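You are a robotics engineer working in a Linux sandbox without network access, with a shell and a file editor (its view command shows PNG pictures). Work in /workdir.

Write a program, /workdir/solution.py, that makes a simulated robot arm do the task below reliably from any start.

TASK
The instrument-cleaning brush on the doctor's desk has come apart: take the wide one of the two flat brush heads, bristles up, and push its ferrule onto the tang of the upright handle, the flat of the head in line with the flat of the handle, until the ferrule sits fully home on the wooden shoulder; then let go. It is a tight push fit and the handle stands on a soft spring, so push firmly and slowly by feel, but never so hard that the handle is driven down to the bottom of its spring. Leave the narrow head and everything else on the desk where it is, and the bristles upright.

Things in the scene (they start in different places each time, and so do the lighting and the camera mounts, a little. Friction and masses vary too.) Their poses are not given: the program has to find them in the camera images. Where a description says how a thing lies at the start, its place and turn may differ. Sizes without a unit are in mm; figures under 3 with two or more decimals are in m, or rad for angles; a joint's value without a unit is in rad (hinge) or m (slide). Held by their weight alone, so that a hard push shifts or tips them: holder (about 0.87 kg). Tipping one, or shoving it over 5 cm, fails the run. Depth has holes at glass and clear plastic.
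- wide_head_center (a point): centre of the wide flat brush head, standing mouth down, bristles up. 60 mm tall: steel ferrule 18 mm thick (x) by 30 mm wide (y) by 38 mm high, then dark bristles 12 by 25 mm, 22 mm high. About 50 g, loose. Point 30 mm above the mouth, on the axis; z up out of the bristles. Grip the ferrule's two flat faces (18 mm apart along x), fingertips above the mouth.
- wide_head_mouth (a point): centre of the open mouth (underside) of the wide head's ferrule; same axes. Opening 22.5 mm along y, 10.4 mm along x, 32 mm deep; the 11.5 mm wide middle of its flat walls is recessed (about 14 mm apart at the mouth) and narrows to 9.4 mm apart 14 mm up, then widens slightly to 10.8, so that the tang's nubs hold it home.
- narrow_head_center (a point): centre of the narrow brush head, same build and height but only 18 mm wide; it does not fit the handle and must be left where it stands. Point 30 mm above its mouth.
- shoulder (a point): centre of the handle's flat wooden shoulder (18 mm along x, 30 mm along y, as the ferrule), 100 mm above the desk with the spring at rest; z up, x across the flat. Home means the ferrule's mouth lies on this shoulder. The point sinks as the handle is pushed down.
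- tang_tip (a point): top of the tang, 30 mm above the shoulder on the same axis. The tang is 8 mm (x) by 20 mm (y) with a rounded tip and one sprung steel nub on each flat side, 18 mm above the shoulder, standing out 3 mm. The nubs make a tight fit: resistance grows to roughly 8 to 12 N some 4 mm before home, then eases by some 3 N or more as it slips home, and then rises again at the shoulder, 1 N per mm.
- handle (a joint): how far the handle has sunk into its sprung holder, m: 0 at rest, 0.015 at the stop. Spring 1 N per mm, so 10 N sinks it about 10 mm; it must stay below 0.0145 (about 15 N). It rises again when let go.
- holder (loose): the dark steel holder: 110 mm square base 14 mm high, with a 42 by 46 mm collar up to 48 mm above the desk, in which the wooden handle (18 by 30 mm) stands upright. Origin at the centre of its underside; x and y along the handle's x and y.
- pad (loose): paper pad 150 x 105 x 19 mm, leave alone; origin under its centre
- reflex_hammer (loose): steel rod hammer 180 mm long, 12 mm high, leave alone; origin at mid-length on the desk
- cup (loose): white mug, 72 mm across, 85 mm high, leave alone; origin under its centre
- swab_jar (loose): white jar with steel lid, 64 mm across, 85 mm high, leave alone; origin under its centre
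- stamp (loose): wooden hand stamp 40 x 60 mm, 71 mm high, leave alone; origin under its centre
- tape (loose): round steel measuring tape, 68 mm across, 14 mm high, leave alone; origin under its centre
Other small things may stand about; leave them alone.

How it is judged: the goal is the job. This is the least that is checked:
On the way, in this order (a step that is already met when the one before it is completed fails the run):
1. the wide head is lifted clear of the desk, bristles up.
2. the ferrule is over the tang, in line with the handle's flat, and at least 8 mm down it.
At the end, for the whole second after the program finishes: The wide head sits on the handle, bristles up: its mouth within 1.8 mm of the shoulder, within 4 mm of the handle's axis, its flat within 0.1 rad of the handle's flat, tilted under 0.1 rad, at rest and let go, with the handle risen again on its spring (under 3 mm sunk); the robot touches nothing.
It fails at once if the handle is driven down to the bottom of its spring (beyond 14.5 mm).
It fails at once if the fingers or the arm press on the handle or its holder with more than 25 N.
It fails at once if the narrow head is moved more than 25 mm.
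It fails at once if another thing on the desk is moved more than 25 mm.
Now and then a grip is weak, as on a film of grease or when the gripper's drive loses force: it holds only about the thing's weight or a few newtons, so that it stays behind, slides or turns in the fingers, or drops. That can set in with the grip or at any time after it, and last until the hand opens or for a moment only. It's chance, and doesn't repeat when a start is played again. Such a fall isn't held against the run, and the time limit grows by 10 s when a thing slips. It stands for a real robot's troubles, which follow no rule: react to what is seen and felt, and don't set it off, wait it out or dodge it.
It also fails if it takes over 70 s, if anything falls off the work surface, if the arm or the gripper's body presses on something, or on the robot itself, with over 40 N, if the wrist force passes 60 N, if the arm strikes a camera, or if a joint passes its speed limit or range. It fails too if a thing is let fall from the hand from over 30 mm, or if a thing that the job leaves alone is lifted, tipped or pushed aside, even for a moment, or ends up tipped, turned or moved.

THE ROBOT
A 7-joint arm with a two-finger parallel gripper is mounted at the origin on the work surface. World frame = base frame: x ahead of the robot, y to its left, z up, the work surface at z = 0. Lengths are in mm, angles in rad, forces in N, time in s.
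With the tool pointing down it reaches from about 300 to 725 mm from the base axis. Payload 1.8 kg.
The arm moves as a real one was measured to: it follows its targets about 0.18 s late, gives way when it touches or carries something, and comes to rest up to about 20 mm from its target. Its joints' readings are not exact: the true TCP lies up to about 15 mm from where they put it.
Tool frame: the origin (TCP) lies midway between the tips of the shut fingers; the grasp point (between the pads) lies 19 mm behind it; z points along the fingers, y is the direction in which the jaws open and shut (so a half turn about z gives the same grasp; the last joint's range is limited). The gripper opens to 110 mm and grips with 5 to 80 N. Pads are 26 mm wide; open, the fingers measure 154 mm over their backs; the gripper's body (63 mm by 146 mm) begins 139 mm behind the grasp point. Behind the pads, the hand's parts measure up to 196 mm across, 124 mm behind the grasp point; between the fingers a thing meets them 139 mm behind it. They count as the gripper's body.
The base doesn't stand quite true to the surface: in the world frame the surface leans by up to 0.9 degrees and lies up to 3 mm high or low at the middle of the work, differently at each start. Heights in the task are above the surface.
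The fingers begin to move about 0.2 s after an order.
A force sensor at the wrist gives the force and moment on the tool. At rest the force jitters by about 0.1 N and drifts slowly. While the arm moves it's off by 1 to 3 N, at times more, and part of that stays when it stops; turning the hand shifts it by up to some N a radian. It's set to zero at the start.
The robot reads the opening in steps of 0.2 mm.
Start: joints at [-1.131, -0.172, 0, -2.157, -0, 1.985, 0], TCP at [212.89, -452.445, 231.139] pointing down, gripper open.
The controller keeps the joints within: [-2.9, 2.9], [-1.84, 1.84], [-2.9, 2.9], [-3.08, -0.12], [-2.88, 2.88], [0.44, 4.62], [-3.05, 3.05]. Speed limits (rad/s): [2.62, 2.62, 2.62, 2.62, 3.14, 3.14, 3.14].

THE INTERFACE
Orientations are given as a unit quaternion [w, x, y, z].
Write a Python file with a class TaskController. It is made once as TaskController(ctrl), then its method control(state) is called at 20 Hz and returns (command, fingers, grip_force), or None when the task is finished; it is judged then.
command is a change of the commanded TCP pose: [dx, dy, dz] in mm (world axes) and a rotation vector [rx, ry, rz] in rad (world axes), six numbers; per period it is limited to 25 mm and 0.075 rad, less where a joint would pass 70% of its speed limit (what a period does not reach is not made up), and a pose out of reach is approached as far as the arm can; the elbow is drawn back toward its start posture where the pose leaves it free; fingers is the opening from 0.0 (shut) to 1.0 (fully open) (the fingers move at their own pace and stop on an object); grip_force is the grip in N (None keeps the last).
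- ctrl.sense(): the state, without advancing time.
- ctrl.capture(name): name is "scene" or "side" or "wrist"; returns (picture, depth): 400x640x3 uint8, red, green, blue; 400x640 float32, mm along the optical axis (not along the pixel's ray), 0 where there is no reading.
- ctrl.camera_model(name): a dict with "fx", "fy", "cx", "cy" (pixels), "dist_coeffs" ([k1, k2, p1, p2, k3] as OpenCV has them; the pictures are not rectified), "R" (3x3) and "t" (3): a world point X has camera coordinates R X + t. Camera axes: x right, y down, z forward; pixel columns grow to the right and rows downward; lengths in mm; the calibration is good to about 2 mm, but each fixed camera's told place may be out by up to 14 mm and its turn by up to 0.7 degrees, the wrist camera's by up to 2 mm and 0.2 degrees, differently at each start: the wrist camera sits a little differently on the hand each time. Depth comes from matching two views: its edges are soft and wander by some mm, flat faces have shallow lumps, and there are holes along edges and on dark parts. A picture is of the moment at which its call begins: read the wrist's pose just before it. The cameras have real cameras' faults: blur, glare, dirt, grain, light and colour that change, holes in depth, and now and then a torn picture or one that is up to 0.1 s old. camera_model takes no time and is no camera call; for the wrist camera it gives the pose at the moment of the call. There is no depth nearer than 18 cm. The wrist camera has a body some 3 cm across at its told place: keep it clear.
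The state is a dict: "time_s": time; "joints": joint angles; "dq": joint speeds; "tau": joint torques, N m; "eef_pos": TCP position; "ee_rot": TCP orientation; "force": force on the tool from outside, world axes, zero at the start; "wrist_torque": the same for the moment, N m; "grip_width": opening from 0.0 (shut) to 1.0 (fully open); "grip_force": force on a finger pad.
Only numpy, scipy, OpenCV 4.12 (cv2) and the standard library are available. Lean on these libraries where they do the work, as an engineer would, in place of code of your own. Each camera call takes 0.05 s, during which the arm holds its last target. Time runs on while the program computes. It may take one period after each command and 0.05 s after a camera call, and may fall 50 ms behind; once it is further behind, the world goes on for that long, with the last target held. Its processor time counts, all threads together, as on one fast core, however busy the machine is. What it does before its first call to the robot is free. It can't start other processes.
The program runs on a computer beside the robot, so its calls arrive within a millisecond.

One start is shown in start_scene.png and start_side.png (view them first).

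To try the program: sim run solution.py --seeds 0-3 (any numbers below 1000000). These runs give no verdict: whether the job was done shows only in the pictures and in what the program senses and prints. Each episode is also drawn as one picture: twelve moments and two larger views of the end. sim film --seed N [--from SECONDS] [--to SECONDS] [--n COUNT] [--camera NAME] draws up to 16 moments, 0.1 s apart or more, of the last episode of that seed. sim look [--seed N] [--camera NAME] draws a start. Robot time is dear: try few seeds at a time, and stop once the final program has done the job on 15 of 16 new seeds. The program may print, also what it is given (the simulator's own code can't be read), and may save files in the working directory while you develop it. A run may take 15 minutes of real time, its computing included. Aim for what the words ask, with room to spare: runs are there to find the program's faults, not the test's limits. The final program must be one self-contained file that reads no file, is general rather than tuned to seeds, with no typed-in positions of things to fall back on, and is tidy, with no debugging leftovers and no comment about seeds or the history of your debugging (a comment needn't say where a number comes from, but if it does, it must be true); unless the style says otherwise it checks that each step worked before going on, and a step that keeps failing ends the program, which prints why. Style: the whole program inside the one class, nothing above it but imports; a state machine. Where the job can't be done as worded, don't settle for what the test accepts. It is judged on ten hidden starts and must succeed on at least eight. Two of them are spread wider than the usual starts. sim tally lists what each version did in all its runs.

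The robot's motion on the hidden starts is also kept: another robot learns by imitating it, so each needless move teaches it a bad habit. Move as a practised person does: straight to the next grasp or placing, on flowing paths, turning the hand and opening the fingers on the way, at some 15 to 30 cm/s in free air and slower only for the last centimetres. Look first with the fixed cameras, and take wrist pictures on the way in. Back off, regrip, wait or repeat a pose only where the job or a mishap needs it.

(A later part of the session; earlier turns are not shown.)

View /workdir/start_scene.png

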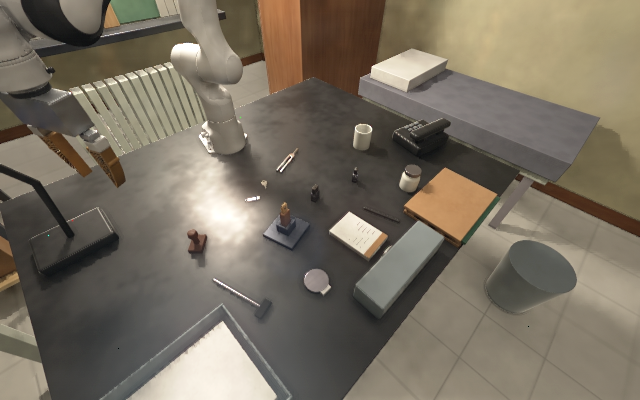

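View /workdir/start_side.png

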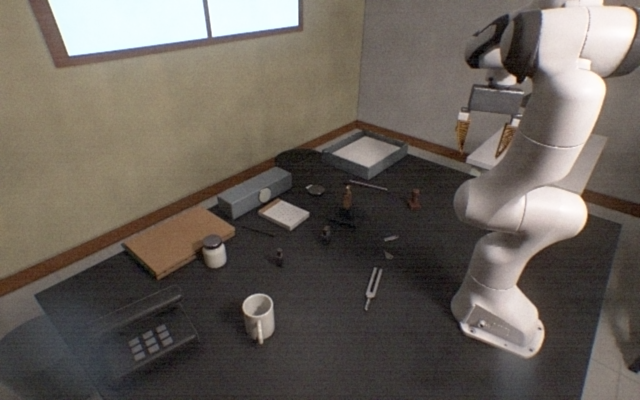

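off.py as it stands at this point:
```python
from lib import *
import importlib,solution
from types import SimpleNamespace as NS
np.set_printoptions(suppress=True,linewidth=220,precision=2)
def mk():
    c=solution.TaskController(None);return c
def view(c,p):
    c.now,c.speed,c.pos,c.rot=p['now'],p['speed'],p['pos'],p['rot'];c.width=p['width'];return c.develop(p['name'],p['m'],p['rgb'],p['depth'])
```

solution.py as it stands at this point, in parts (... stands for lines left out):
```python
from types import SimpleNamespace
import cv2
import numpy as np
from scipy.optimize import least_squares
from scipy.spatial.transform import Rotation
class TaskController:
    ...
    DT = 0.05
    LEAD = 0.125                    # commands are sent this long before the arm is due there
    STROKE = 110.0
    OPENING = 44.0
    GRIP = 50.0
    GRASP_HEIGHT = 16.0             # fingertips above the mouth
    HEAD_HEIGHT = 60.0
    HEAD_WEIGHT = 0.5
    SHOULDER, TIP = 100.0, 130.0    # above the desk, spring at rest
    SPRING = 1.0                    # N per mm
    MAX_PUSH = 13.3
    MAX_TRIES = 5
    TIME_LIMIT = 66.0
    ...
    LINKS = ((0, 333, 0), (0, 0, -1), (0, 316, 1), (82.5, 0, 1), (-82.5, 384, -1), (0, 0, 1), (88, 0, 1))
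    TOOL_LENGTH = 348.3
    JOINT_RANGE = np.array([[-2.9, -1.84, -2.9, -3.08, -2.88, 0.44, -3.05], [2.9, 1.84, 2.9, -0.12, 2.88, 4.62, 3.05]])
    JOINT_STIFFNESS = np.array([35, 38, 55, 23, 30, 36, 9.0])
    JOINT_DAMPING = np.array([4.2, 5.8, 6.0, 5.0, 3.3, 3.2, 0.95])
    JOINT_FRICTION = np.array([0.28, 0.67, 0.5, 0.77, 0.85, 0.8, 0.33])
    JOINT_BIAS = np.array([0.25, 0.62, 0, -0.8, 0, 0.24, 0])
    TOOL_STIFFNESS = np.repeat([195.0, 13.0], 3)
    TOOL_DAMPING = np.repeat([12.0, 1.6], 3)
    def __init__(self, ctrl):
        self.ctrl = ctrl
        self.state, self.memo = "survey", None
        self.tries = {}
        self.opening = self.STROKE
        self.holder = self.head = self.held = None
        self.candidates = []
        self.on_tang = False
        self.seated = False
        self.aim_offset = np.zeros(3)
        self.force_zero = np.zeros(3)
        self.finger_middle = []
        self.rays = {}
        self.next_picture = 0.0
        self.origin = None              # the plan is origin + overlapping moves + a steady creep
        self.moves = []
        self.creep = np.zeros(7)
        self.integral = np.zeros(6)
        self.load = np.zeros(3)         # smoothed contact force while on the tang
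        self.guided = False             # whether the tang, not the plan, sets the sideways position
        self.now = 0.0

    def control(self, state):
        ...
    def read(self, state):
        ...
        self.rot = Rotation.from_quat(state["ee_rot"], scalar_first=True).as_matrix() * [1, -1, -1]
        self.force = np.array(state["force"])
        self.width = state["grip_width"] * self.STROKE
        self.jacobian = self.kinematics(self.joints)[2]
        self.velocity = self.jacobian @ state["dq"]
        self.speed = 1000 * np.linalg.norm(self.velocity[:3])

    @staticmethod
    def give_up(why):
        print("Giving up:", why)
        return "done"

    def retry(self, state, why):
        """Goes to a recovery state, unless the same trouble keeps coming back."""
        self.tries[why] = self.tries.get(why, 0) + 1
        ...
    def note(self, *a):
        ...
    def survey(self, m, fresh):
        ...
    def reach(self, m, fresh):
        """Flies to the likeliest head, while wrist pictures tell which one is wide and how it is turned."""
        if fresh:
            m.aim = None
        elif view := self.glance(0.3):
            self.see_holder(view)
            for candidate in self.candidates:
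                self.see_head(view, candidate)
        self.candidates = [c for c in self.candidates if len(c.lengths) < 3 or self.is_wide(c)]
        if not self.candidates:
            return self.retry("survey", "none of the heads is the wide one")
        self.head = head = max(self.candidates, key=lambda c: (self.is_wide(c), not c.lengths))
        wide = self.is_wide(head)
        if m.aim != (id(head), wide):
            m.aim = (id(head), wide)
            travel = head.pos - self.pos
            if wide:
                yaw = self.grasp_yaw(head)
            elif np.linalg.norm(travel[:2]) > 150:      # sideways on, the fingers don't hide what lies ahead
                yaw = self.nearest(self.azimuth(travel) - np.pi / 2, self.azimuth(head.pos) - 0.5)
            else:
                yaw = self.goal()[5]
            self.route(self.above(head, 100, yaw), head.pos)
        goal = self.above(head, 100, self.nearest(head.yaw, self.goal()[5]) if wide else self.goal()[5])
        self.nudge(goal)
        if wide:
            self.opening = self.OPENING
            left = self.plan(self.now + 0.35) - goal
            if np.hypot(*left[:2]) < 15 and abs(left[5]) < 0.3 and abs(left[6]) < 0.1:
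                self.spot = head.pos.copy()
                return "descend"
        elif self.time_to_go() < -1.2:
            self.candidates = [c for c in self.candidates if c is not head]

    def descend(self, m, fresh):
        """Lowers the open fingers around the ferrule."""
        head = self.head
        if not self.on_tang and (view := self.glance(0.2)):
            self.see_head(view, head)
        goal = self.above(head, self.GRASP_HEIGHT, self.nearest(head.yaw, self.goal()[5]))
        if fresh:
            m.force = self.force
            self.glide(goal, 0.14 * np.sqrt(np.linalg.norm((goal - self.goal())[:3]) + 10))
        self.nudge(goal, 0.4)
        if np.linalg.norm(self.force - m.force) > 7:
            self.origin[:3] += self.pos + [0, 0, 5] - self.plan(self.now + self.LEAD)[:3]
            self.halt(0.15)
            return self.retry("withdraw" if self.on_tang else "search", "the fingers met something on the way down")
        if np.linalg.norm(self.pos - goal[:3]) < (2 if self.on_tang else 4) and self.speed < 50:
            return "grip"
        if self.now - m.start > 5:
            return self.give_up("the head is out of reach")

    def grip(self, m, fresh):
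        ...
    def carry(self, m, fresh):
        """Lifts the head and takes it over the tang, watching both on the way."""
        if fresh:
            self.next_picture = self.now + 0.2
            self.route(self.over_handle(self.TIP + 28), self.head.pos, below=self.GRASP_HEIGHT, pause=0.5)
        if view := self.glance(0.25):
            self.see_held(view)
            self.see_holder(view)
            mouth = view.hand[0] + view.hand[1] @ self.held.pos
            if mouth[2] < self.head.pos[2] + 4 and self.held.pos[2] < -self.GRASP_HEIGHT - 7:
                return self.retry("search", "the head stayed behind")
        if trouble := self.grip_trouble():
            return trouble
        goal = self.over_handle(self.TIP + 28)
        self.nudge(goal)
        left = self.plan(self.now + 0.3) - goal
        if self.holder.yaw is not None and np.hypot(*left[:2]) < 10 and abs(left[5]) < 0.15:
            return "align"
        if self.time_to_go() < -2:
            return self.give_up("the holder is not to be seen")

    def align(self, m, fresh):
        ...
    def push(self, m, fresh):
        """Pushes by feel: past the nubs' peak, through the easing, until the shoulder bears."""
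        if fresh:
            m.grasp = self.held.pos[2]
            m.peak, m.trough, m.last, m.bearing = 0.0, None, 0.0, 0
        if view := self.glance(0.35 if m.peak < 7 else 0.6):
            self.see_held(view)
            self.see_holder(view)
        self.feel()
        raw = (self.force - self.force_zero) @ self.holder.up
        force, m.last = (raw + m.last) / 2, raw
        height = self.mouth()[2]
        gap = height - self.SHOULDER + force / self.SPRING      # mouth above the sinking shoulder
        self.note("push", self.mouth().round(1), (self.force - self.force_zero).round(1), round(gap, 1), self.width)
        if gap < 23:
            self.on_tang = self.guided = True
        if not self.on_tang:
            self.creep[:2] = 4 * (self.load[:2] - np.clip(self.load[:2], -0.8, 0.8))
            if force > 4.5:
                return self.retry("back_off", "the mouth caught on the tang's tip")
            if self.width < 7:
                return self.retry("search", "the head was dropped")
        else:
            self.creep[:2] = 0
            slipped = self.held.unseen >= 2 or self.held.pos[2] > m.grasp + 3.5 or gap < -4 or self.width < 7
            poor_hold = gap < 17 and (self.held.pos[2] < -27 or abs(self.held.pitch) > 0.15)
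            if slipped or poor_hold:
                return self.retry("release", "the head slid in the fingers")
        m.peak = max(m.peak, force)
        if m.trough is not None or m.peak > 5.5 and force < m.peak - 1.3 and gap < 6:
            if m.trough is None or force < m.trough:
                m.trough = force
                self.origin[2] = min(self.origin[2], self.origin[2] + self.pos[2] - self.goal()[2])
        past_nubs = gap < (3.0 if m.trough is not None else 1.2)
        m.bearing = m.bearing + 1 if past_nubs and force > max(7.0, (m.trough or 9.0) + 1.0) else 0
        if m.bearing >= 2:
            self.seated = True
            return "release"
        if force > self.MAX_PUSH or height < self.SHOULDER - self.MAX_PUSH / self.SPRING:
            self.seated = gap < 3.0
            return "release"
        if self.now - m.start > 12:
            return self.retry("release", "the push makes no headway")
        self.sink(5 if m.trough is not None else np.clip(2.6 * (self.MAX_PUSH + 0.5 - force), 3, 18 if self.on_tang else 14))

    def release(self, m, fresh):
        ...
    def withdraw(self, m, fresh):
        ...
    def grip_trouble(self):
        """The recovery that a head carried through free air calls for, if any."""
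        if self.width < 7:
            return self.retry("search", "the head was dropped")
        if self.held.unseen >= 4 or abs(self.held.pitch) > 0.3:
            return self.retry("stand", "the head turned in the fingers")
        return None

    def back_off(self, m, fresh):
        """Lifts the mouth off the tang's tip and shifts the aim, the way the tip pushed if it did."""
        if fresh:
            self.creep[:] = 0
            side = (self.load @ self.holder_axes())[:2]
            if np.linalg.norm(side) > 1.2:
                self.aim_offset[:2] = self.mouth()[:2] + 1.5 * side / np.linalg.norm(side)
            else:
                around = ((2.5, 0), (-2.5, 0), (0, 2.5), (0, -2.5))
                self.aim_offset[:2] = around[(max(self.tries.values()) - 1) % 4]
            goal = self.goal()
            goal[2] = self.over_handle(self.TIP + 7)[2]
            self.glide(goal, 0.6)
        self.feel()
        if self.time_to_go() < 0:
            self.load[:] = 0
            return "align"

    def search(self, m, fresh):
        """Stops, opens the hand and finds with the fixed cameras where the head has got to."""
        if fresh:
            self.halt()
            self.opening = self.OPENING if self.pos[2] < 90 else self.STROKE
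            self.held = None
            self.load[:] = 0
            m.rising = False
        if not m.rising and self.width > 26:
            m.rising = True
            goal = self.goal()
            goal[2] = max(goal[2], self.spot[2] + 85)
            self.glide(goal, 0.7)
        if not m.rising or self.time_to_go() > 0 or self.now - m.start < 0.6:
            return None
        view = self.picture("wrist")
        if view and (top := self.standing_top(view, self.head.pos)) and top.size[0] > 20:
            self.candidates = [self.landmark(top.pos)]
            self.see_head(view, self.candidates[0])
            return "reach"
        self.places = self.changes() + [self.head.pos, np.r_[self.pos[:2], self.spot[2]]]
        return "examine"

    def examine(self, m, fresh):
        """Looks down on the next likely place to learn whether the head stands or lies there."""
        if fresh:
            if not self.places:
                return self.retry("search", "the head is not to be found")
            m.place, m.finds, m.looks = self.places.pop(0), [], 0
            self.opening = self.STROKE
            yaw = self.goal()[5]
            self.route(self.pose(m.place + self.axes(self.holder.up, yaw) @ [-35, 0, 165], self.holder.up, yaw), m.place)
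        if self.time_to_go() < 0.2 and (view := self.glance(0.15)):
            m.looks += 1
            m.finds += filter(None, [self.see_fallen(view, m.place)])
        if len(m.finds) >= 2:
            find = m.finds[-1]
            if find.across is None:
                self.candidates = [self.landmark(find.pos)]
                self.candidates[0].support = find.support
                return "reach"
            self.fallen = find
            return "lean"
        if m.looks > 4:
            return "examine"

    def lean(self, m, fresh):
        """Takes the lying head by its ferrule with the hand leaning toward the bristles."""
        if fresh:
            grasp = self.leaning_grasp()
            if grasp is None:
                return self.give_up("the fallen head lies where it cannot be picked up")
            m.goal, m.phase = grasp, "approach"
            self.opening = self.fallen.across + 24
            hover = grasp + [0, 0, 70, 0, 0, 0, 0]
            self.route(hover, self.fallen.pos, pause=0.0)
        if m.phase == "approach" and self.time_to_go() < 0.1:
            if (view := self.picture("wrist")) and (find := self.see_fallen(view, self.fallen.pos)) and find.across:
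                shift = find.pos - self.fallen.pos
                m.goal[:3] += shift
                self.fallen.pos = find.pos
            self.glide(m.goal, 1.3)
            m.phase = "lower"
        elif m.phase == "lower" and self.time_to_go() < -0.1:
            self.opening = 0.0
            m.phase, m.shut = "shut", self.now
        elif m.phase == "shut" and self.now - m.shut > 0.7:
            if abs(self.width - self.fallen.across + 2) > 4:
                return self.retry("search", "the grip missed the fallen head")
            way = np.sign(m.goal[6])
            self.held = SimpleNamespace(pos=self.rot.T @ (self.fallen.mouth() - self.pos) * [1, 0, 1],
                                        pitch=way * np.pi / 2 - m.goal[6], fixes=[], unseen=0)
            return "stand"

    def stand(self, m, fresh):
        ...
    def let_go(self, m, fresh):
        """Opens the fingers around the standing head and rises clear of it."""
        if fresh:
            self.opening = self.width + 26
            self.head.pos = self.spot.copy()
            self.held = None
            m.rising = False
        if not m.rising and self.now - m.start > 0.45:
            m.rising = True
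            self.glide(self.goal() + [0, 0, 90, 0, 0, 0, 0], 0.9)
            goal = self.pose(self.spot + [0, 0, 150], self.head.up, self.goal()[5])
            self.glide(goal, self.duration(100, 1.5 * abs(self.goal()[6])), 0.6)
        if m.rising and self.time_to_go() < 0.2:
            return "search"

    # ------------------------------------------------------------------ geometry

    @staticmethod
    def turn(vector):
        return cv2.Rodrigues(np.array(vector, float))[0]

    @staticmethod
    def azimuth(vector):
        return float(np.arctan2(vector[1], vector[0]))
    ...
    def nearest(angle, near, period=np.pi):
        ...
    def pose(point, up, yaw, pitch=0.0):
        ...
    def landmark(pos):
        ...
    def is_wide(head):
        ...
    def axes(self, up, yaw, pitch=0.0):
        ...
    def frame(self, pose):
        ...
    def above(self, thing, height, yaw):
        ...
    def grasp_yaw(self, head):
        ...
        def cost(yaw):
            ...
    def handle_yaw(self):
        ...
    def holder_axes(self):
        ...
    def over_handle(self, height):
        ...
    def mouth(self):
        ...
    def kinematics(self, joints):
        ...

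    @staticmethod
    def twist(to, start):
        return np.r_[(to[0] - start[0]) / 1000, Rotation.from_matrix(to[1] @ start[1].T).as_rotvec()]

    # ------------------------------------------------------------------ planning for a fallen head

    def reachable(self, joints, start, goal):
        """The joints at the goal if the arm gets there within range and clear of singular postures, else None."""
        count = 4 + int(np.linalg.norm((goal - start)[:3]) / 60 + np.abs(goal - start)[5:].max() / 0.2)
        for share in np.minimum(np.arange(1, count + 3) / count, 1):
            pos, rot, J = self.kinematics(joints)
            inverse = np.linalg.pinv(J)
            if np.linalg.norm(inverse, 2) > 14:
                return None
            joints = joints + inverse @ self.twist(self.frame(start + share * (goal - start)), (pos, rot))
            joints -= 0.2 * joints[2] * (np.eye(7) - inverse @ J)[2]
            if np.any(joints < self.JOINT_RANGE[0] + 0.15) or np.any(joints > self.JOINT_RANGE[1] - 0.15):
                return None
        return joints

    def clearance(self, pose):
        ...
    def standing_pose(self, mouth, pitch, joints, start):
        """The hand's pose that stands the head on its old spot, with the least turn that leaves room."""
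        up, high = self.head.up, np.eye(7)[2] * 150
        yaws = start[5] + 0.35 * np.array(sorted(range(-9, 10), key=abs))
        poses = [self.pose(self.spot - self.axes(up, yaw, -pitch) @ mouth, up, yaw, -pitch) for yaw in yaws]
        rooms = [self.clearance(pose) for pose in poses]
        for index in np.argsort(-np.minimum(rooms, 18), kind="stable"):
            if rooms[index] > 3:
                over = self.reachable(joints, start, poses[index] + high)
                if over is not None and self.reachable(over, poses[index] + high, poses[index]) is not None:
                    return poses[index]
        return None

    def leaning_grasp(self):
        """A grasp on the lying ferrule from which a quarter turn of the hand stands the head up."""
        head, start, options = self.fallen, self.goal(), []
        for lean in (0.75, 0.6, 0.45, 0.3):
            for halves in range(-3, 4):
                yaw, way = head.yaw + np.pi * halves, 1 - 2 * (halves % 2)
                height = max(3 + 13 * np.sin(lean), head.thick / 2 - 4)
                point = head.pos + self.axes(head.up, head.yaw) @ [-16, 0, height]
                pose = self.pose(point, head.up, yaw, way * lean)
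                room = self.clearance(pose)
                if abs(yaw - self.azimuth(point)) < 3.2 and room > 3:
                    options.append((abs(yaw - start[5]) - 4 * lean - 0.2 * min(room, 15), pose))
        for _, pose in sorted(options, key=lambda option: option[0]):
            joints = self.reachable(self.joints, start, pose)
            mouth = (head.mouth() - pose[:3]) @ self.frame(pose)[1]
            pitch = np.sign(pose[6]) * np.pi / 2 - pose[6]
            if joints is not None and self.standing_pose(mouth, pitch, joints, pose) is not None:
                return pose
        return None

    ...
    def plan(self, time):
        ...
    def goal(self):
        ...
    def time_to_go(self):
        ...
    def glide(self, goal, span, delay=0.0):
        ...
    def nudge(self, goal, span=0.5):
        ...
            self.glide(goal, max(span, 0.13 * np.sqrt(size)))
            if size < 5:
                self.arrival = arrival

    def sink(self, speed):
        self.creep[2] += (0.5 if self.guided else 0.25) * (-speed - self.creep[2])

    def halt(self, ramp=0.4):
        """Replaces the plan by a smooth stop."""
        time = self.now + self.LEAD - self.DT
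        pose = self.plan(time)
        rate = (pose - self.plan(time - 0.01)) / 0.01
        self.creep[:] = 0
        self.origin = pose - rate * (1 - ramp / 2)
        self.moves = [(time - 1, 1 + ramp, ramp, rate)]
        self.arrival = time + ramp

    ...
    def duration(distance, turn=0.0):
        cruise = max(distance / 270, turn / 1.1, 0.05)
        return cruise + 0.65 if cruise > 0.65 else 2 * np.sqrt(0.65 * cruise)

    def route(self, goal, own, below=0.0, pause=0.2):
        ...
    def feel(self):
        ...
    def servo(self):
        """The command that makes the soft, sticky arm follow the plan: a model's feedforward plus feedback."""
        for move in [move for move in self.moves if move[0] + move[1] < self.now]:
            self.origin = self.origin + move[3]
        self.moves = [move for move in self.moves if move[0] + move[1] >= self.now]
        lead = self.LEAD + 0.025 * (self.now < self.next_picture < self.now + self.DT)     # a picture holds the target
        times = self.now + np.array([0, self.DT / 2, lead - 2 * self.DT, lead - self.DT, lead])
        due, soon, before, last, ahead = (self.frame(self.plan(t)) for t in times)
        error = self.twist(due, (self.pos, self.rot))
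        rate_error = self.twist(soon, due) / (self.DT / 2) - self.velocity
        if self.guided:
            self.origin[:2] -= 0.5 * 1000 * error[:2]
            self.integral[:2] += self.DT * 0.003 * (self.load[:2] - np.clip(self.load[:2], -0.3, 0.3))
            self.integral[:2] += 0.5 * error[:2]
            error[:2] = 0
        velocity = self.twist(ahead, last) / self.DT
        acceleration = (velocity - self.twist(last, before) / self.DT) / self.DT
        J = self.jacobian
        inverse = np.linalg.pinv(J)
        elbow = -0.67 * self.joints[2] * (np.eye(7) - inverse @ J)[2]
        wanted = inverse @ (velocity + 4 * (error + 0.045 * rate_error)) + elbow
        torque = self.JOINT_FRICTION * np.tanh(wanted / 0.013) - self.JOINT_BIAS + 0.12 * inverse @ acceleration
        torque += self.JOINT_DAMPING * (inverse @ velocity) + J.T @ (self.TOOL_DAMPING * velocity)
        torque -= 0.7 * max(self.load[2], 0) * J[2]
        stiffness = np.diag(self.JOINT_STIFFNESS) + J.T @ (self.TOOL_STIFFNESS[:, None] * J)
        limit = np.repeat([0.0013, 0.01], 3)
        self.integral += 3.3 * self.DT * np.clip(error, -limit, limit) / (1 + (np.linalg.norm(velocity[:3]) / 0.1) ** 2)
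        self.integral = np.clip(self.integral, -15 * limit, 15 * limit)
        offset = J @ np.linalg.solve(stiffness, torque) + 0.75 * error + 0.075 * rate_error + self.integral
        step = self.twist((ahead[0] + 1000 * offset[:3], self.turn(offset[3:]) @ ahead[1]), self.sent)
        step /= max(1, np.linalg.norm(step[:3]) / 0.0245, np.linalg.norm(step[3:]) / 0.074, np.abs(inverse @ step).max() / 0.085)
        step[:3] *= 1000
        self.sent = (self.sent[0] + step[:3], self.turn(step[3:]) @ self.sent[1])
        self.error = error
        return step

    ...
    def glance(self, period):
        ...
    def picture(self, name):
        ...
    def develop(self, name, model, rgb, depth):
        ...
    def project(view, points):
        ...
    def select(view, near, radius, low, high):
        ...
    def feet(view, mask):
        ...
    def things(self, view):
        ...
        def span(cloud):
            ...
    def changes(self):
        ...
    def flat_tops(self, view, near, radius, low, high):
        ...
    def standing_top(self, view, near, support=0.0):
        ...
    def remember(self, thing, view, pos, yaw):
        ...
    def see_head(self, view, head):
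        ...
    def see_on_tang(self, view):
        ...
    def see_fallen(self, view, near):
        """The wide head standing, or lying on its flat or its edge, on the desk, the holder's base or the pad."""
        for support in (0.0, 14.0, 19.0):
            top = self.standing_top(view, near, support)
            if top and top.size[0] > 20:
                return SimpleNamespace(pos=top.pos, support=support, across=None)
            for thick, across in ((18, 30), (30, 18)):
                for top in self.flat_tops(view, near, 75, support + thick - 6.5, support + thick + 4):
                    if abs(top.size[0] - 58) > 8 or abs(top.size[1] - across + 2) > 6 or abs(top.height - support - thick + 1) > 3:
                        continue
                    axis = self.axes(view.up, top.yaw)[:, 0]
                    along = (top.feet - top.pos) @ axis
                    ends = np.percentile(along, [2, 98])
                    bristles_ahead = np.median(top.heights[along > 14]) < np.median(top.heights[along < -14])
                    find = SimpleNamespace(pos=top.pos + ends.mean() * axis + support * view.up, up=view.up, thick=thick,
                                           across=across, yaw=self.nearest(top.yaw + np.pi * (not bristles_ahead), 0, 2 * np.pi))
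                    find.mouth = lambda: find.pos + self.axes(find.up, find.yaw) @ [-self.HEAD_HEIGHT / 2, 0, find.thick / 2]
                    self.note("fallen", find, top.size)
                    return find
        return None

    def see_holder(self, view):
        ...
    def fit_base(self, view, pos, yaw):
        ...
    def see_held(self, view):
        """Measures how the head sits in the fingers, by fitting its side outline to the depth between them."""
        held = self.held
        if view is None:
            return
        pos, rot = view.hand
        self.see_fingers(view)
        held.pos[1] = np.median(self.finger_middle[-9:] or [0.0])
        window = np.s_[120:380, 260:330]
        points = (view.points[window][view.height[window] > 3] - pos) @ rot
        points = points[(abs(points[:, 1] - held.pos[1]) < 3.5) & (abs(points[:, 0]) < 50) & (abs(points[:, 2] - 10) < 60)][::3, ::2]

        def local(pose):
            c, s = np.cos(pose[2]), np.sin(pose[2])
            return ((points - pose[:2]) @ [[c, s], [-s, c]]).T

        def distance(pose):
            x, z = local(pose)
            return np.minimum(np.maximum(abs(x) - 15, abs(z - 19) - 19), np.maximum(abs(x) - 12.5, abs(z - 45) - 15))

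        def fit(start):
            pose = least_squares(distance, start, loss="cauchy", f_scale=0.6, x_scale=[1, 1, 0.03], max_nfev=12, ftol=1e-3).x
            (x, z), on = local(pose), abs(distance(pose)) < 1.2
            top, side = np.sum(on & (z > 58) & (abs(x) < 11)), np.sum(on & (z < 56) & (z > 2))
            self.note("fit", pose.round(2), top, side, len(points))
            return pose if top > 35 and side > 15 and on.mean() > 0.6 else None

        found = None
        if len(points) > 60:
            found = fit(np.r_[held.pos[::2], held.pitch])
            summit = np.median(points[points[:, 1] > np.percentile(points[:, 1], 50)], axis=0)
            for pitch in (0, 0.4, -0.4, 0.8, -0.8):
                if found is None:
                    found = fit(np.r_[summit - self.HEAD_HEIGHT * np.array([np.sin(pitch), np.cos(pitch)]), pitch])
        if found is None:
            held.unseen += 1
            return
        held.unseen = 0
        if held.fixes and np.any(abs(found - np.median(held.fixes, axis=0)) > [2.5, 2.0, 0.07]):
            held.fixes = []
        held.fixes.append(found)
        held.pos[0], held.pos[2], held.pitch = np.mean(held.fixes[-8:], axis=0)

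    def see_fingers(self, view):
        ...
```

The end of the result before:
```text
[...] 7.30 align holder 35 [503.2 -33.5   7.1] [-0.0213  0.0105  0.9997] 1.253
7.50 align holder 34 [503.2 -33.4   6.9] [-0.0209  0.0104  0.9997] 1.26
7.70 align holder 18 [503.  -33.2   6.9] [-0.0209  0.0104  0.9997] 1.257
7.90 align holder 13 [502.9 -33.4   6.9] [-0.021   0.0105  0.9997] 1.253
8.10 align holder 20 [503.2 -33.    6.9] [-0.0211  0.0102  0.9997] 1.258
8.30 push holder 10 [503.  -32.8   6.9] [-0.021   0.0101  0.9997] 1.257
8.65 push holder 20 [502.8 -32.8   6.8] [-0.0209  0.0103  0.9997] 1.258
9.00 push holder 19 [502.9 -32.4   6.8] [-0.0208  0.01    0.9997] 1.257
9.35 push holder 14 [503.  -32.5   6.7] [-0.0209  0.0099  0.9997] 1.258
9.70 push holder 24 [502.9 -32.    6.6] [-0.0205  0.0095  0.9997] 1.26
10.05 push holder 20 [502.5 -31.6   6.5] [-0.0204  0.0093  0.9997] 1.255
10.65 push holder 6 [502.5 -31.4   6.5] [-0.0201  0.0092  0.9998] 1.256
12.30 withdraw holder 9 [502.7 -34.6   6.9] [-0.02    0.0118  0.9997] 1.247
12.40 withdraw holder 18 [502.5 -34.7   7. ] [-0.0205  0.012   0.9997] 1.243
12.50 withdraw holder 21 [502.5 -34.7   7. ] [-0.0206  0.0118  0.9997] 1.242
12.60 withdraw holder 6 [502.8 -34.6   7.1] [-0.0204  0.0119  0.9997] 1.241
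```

```bash
cd /workdir; python3 - <<'E'
exec(open('ed.py').read())
R("turn / 1.1, 0.05","turn / 1.0, 0.05")
R("        step /= max(1, np.linalg.norm(step[:3]) / 0.0245, np.linalg.norm(step[3:]) / 0.074, np.abs(inverse @ step).max() / 0.085)",
"""        step[:3] /= max(1, np.linalg.norm(step[:3]) / 0.0245)
        step[3:] /= max(1, np.linalg.norm(step[3:]) / 0.074)
        step /= max(1, np.abs(inverse @ step).max() / 0.085)""")
R("if view := self.glance(0.25):","if view := self.glance(0.3):")
R("                self.spot = head.pos.copy()\n","                self.spot = head.pos.copy() if self.spot is None else self.spot\n")
R("        self.candidates = []\n","        self.candidates = []\n        self.spot = None                # where the wide head stood at first\n")
R("            m.force = self.force\n            self.glide(goal, 0.14","            m.force, self.opening = self.force, self.OPENING\n            self.glide(goal, 0.14")
R("""            held.unseen += 1
""","""            held.unseen += 1
            self.next_picture = min(self.next_picture, self.now + 0.09)
""")
R("""        view = self.picture("wrist")
        if view and (top := self.standing_top(view, self.head.pos)) and top.size[0] > 20:
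            self.candidates = [self.landmark(top.pos)]
            self.see_head(view, self.candidates[0])
            return "reach"
""","""        view = self.picture("wrist")
        if view and self.holder.yaw is not None and self.see_on_tang(view):
            self.on_tang = True
            return "withdraw"
        if view and (top := self.standing_top(view, self.head.pos)) and top.size[0] > 20:
            return self.take_again(view, top.pos, 0.0)
""")
R("""                self.candidates = [self.landmark(find.pos)]
                self.candidates[0].support = find.support
                return "reach"
""","""                return self.take_again(view, find.pos, find.support)
""")
R("""    def back_off(self""","""    def take_again(self, view, pos, support):
        head = self.landmark(pos)
        head.support = support
        self.see_head(view, head)
        self.candidates = [head]
        return "reach"

    def back_off(self""")
a=s.index("            m.goal, m.phase = grasp, \"approach\"");b=s.index("        elif m.phase == \"shut\"")
s=s[:a]+'''            m.phase, m.offset = "approach", grasp[:3] - self.fallen.pos
            self.opening = self.fallen.across + 26
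            self.route(grasp + [0, 0, 150, 0, 0, 0, 0], self.fallen.pos)
        fallen = self.fallen
        if m.phase == "approach" and self.time_to_go() < 0.2:
            m.phase, m.force = "lower", self.force
            self.glide(np.r_[fallen.pos + m.offset, self.goal()[3:]], 1.9)
        elif m.phase == "lower":
            if self.time_to_go() > 0.3 and (view := self.glance(0.25)):
                find = self.see_fallen(view, fallen.pos)
                if find and find.across == fallen.across and find.whole:
                    fallen.pos = find.pos
                fallen.pos[2] += view.level + fallen.support - fallen.pos @ view.up
                self.nudge(np.r_[fallen.pos + m.offset, view.up[:2], self.goal()[5:]])
            touched = np.linalg.norm(self.force - m.force) > 6
            if touched:
                self.recoil()
                if self.pos[2] > fallen.pos[2] + m.offset[2] + 7:
                    return self.retry("search", "the fingers met something on the way down")
            if touched or self.time_to_go() < -0.1:
                self.opening = 0.0
                m.phase, m.shut = "shut", self.now
'''+s[b:]
R("""            self.origin[:3] += self.pos + [0, 0, 5] - self.plan(self.now + self.LEAD)[:3]
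            self.halt(0.15)
""","""            self.recoil()
""")
R("""    @staticmethod
    def duration""","""    def recoil(self):
        \"\"\"Stops at once, a little above where the hand is.\"\"\"
        self.origin = np.r_[self.pos + [0, 0, 3], self.plan(self.now)[3:]]
        self.moves, self.arrival = [], self.now
        self.creep[:] = 0

    @staticmethod
    def duration""")
R("""    def halt(self, ramp=0.4):
        \"\"\"Replaces the plan by a smooth stop.\"\"\"
        time = self.now + self.LEAD - self.DT""","""    def halt(self):
        \"\"\"Replaces the plan by a smooth stop.\"\"\"
        time, ramp = self.now + self.LEAD - self.DT, 0.4""")
R("self.rot.T @ (self.fallen.mouth() - self.pos)","self.rot.T @ (self.fallen_mouth() - self.pos)")
R("(head.mouth() - pose[:3])","(self.fallen_mouth() - pose[:3])")
R("""            way = np.sign(m.goal[6])
""","""            lean = self.goal()[6]
""")
R("pitch=way * np.pi / 2 - m.goal[6]","pitch=np.sign(lean) * np.pi / 2 - lean")
R("""                    find.mouth = lambda: find.pos + self.axes(find.up, find.yaw) @ [-self.HEAD_HEIGHT / 2, 0, find.thick / 2]
""","")
R("across=across, yaw=","across=across, support=support, whole=top.whole,\n                                           yaw=")
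R("""    def reachable(""","""    def fallen_mouth(self):
        head = self.fallen
        return head.pos + self.axes(head.up, head.yaw) @ [-self.HEAD_HEIGHT / 2, 0, head.thick / 2]

    def reachable(""")
R("[-16, 0, height]","[-12, 0, height]")
R("np.minimum(rooms, 18)","np.minimum(rooms, 30)")
R("""            self.glide(self.goal() + [0, 0, 90, 0, 0, 0, 0], 0.9)
            goal = self.pose(self.spot + [0, 0, 150], self.head.up, self.goal()[5])
            self.glide(goal, self.duration(100, 1.5 * abs(self.goal()[6])), 0.6)
        if m.rising and self.time_to_go() < 0.2:
            return "search\"""","""            self.glide(self.goal() + [0, 0, 145, 0, 0, 0, 0], 1.2)
        if m.rising and self.time_to_go() < 0.4:
            self.places = [self.spot]
            return "examine\"""")
R("            self.head.pos = self.spot.copy()\n","")
R("""        if force > self.MAX_PUSH or height < self.SHOULDER - self.MAX_PUSH / self.SPRING:""","""        if force > self.MAX_PUSH or height < self.SHOULDER - self.MAX_PUSH / self.SPRING:""")
W()
E
cat > v6.py <<'E'
from off import *
import time
rng=np.random.default_rng(0)
for tag in (1183,1484,4640):
    log,P=load(tag);c=mk();it=iter(P);c.picture=lambda n:view(c,next(it));c.survey(None,True)
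    c.head=c.candidates[0];c.spot=c.head.pos;l=[l for l in log if l[1]=='align'][0];c.read(l[0]);c.origin=np.r_[c.pos,0,0,c.azimuth(c.rot[:,0]),0];o=[];tm=0
    for k in range(30):
        p=c.spot+(c.holder.pos-c.spot)*rng.uniform(0,1.1)+np.r_[rng.normal(0,30,2),0];y=rng.uniform(-3.14,3.14)
        if np.linalg.norm(p-c.holder.pos)<75 or np.linalg.norm(p-c.candidates[1].pos)<45: continue
        c.fallen=NS(pos=p,up=np.array([0,0,1.]),yaw=y,thick=18,across=30);t=time.time();g=c.leaning_grasp();tm=max(tm,time.time()-t)
        o.append((round(y,1),int(np.linalg.norm(p-c.holder.pos)),None if g is None else float(g[6])))
    print(tag,c.spot,c.holder.pos,tm,sorted(o))
E
OMP_NUM_THREADS=1 python3 v6.py
```

```text
1183 [573.87 180.85  -1.04] [ 571.34 -111.89   -0.85] 0.06866288185119629 [(-3.1, 105, None), (-3.0, 78, None), (-1.6, 279, -0.75), (-1.2, 256, -0.75), (-1.0, 156, -0.75), (0.5, 217, 0.6), (0.8, 210, 0.6), (0.9, 267, 0.45), (1.4, 83, 0.6), (2.7, 188, 0.75), (2.8, 244, 0.75), (3.1, 206, None)]
1484 [437.91 312.54   4.29] [489.89 -15.51  -0.28] 0.12206864356994629 [(-2.9, 288, 0.75), (-2.7, 313, 0.75), (-1.4, 187, -0.45), (-1.3, 109, -0.45), (-0.1, 275, 0.3), (0.0, 243, 0.75), (1.1, 110, 0.6), (2.0, 115, -0.45), (2.3, 76, 0.75), (2.3, 78, None), (2.3, 263, 0.75), (2.9, 179, 0.75), (2.9, 217, 0.75), (3.0, 87, 0.75)]
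4640 [547.72  70.09   0.03] [ 480.35 -162.6    -0.56] 0.0948784351348877 [(-3.1, 111, None), (-3.0, 104, None), (-2.7, 104, None), (-2.4, 105, -0.45), (-2.3, 232, 0.75), (-0.9, 134, 0.75), (-0.9, 171, 0.75), (-0.7, 182, 0.75), (-0.6, 96, 0.75), (-0.1, 187, 0.6), (0.0, 94, 0.75), (0.1, 184, 0.75), (0.4, 200, 0.75), (0.5, 168, -0.6), (1.2, 92, -0.75), (1.4, 122, -0.75), (1.6, 160, -0.75), (1.8, 234, -0.6), (1.9, 236, -0.45), (2.2, 135, -0.75), (2.5, 106, -0.75)]
```

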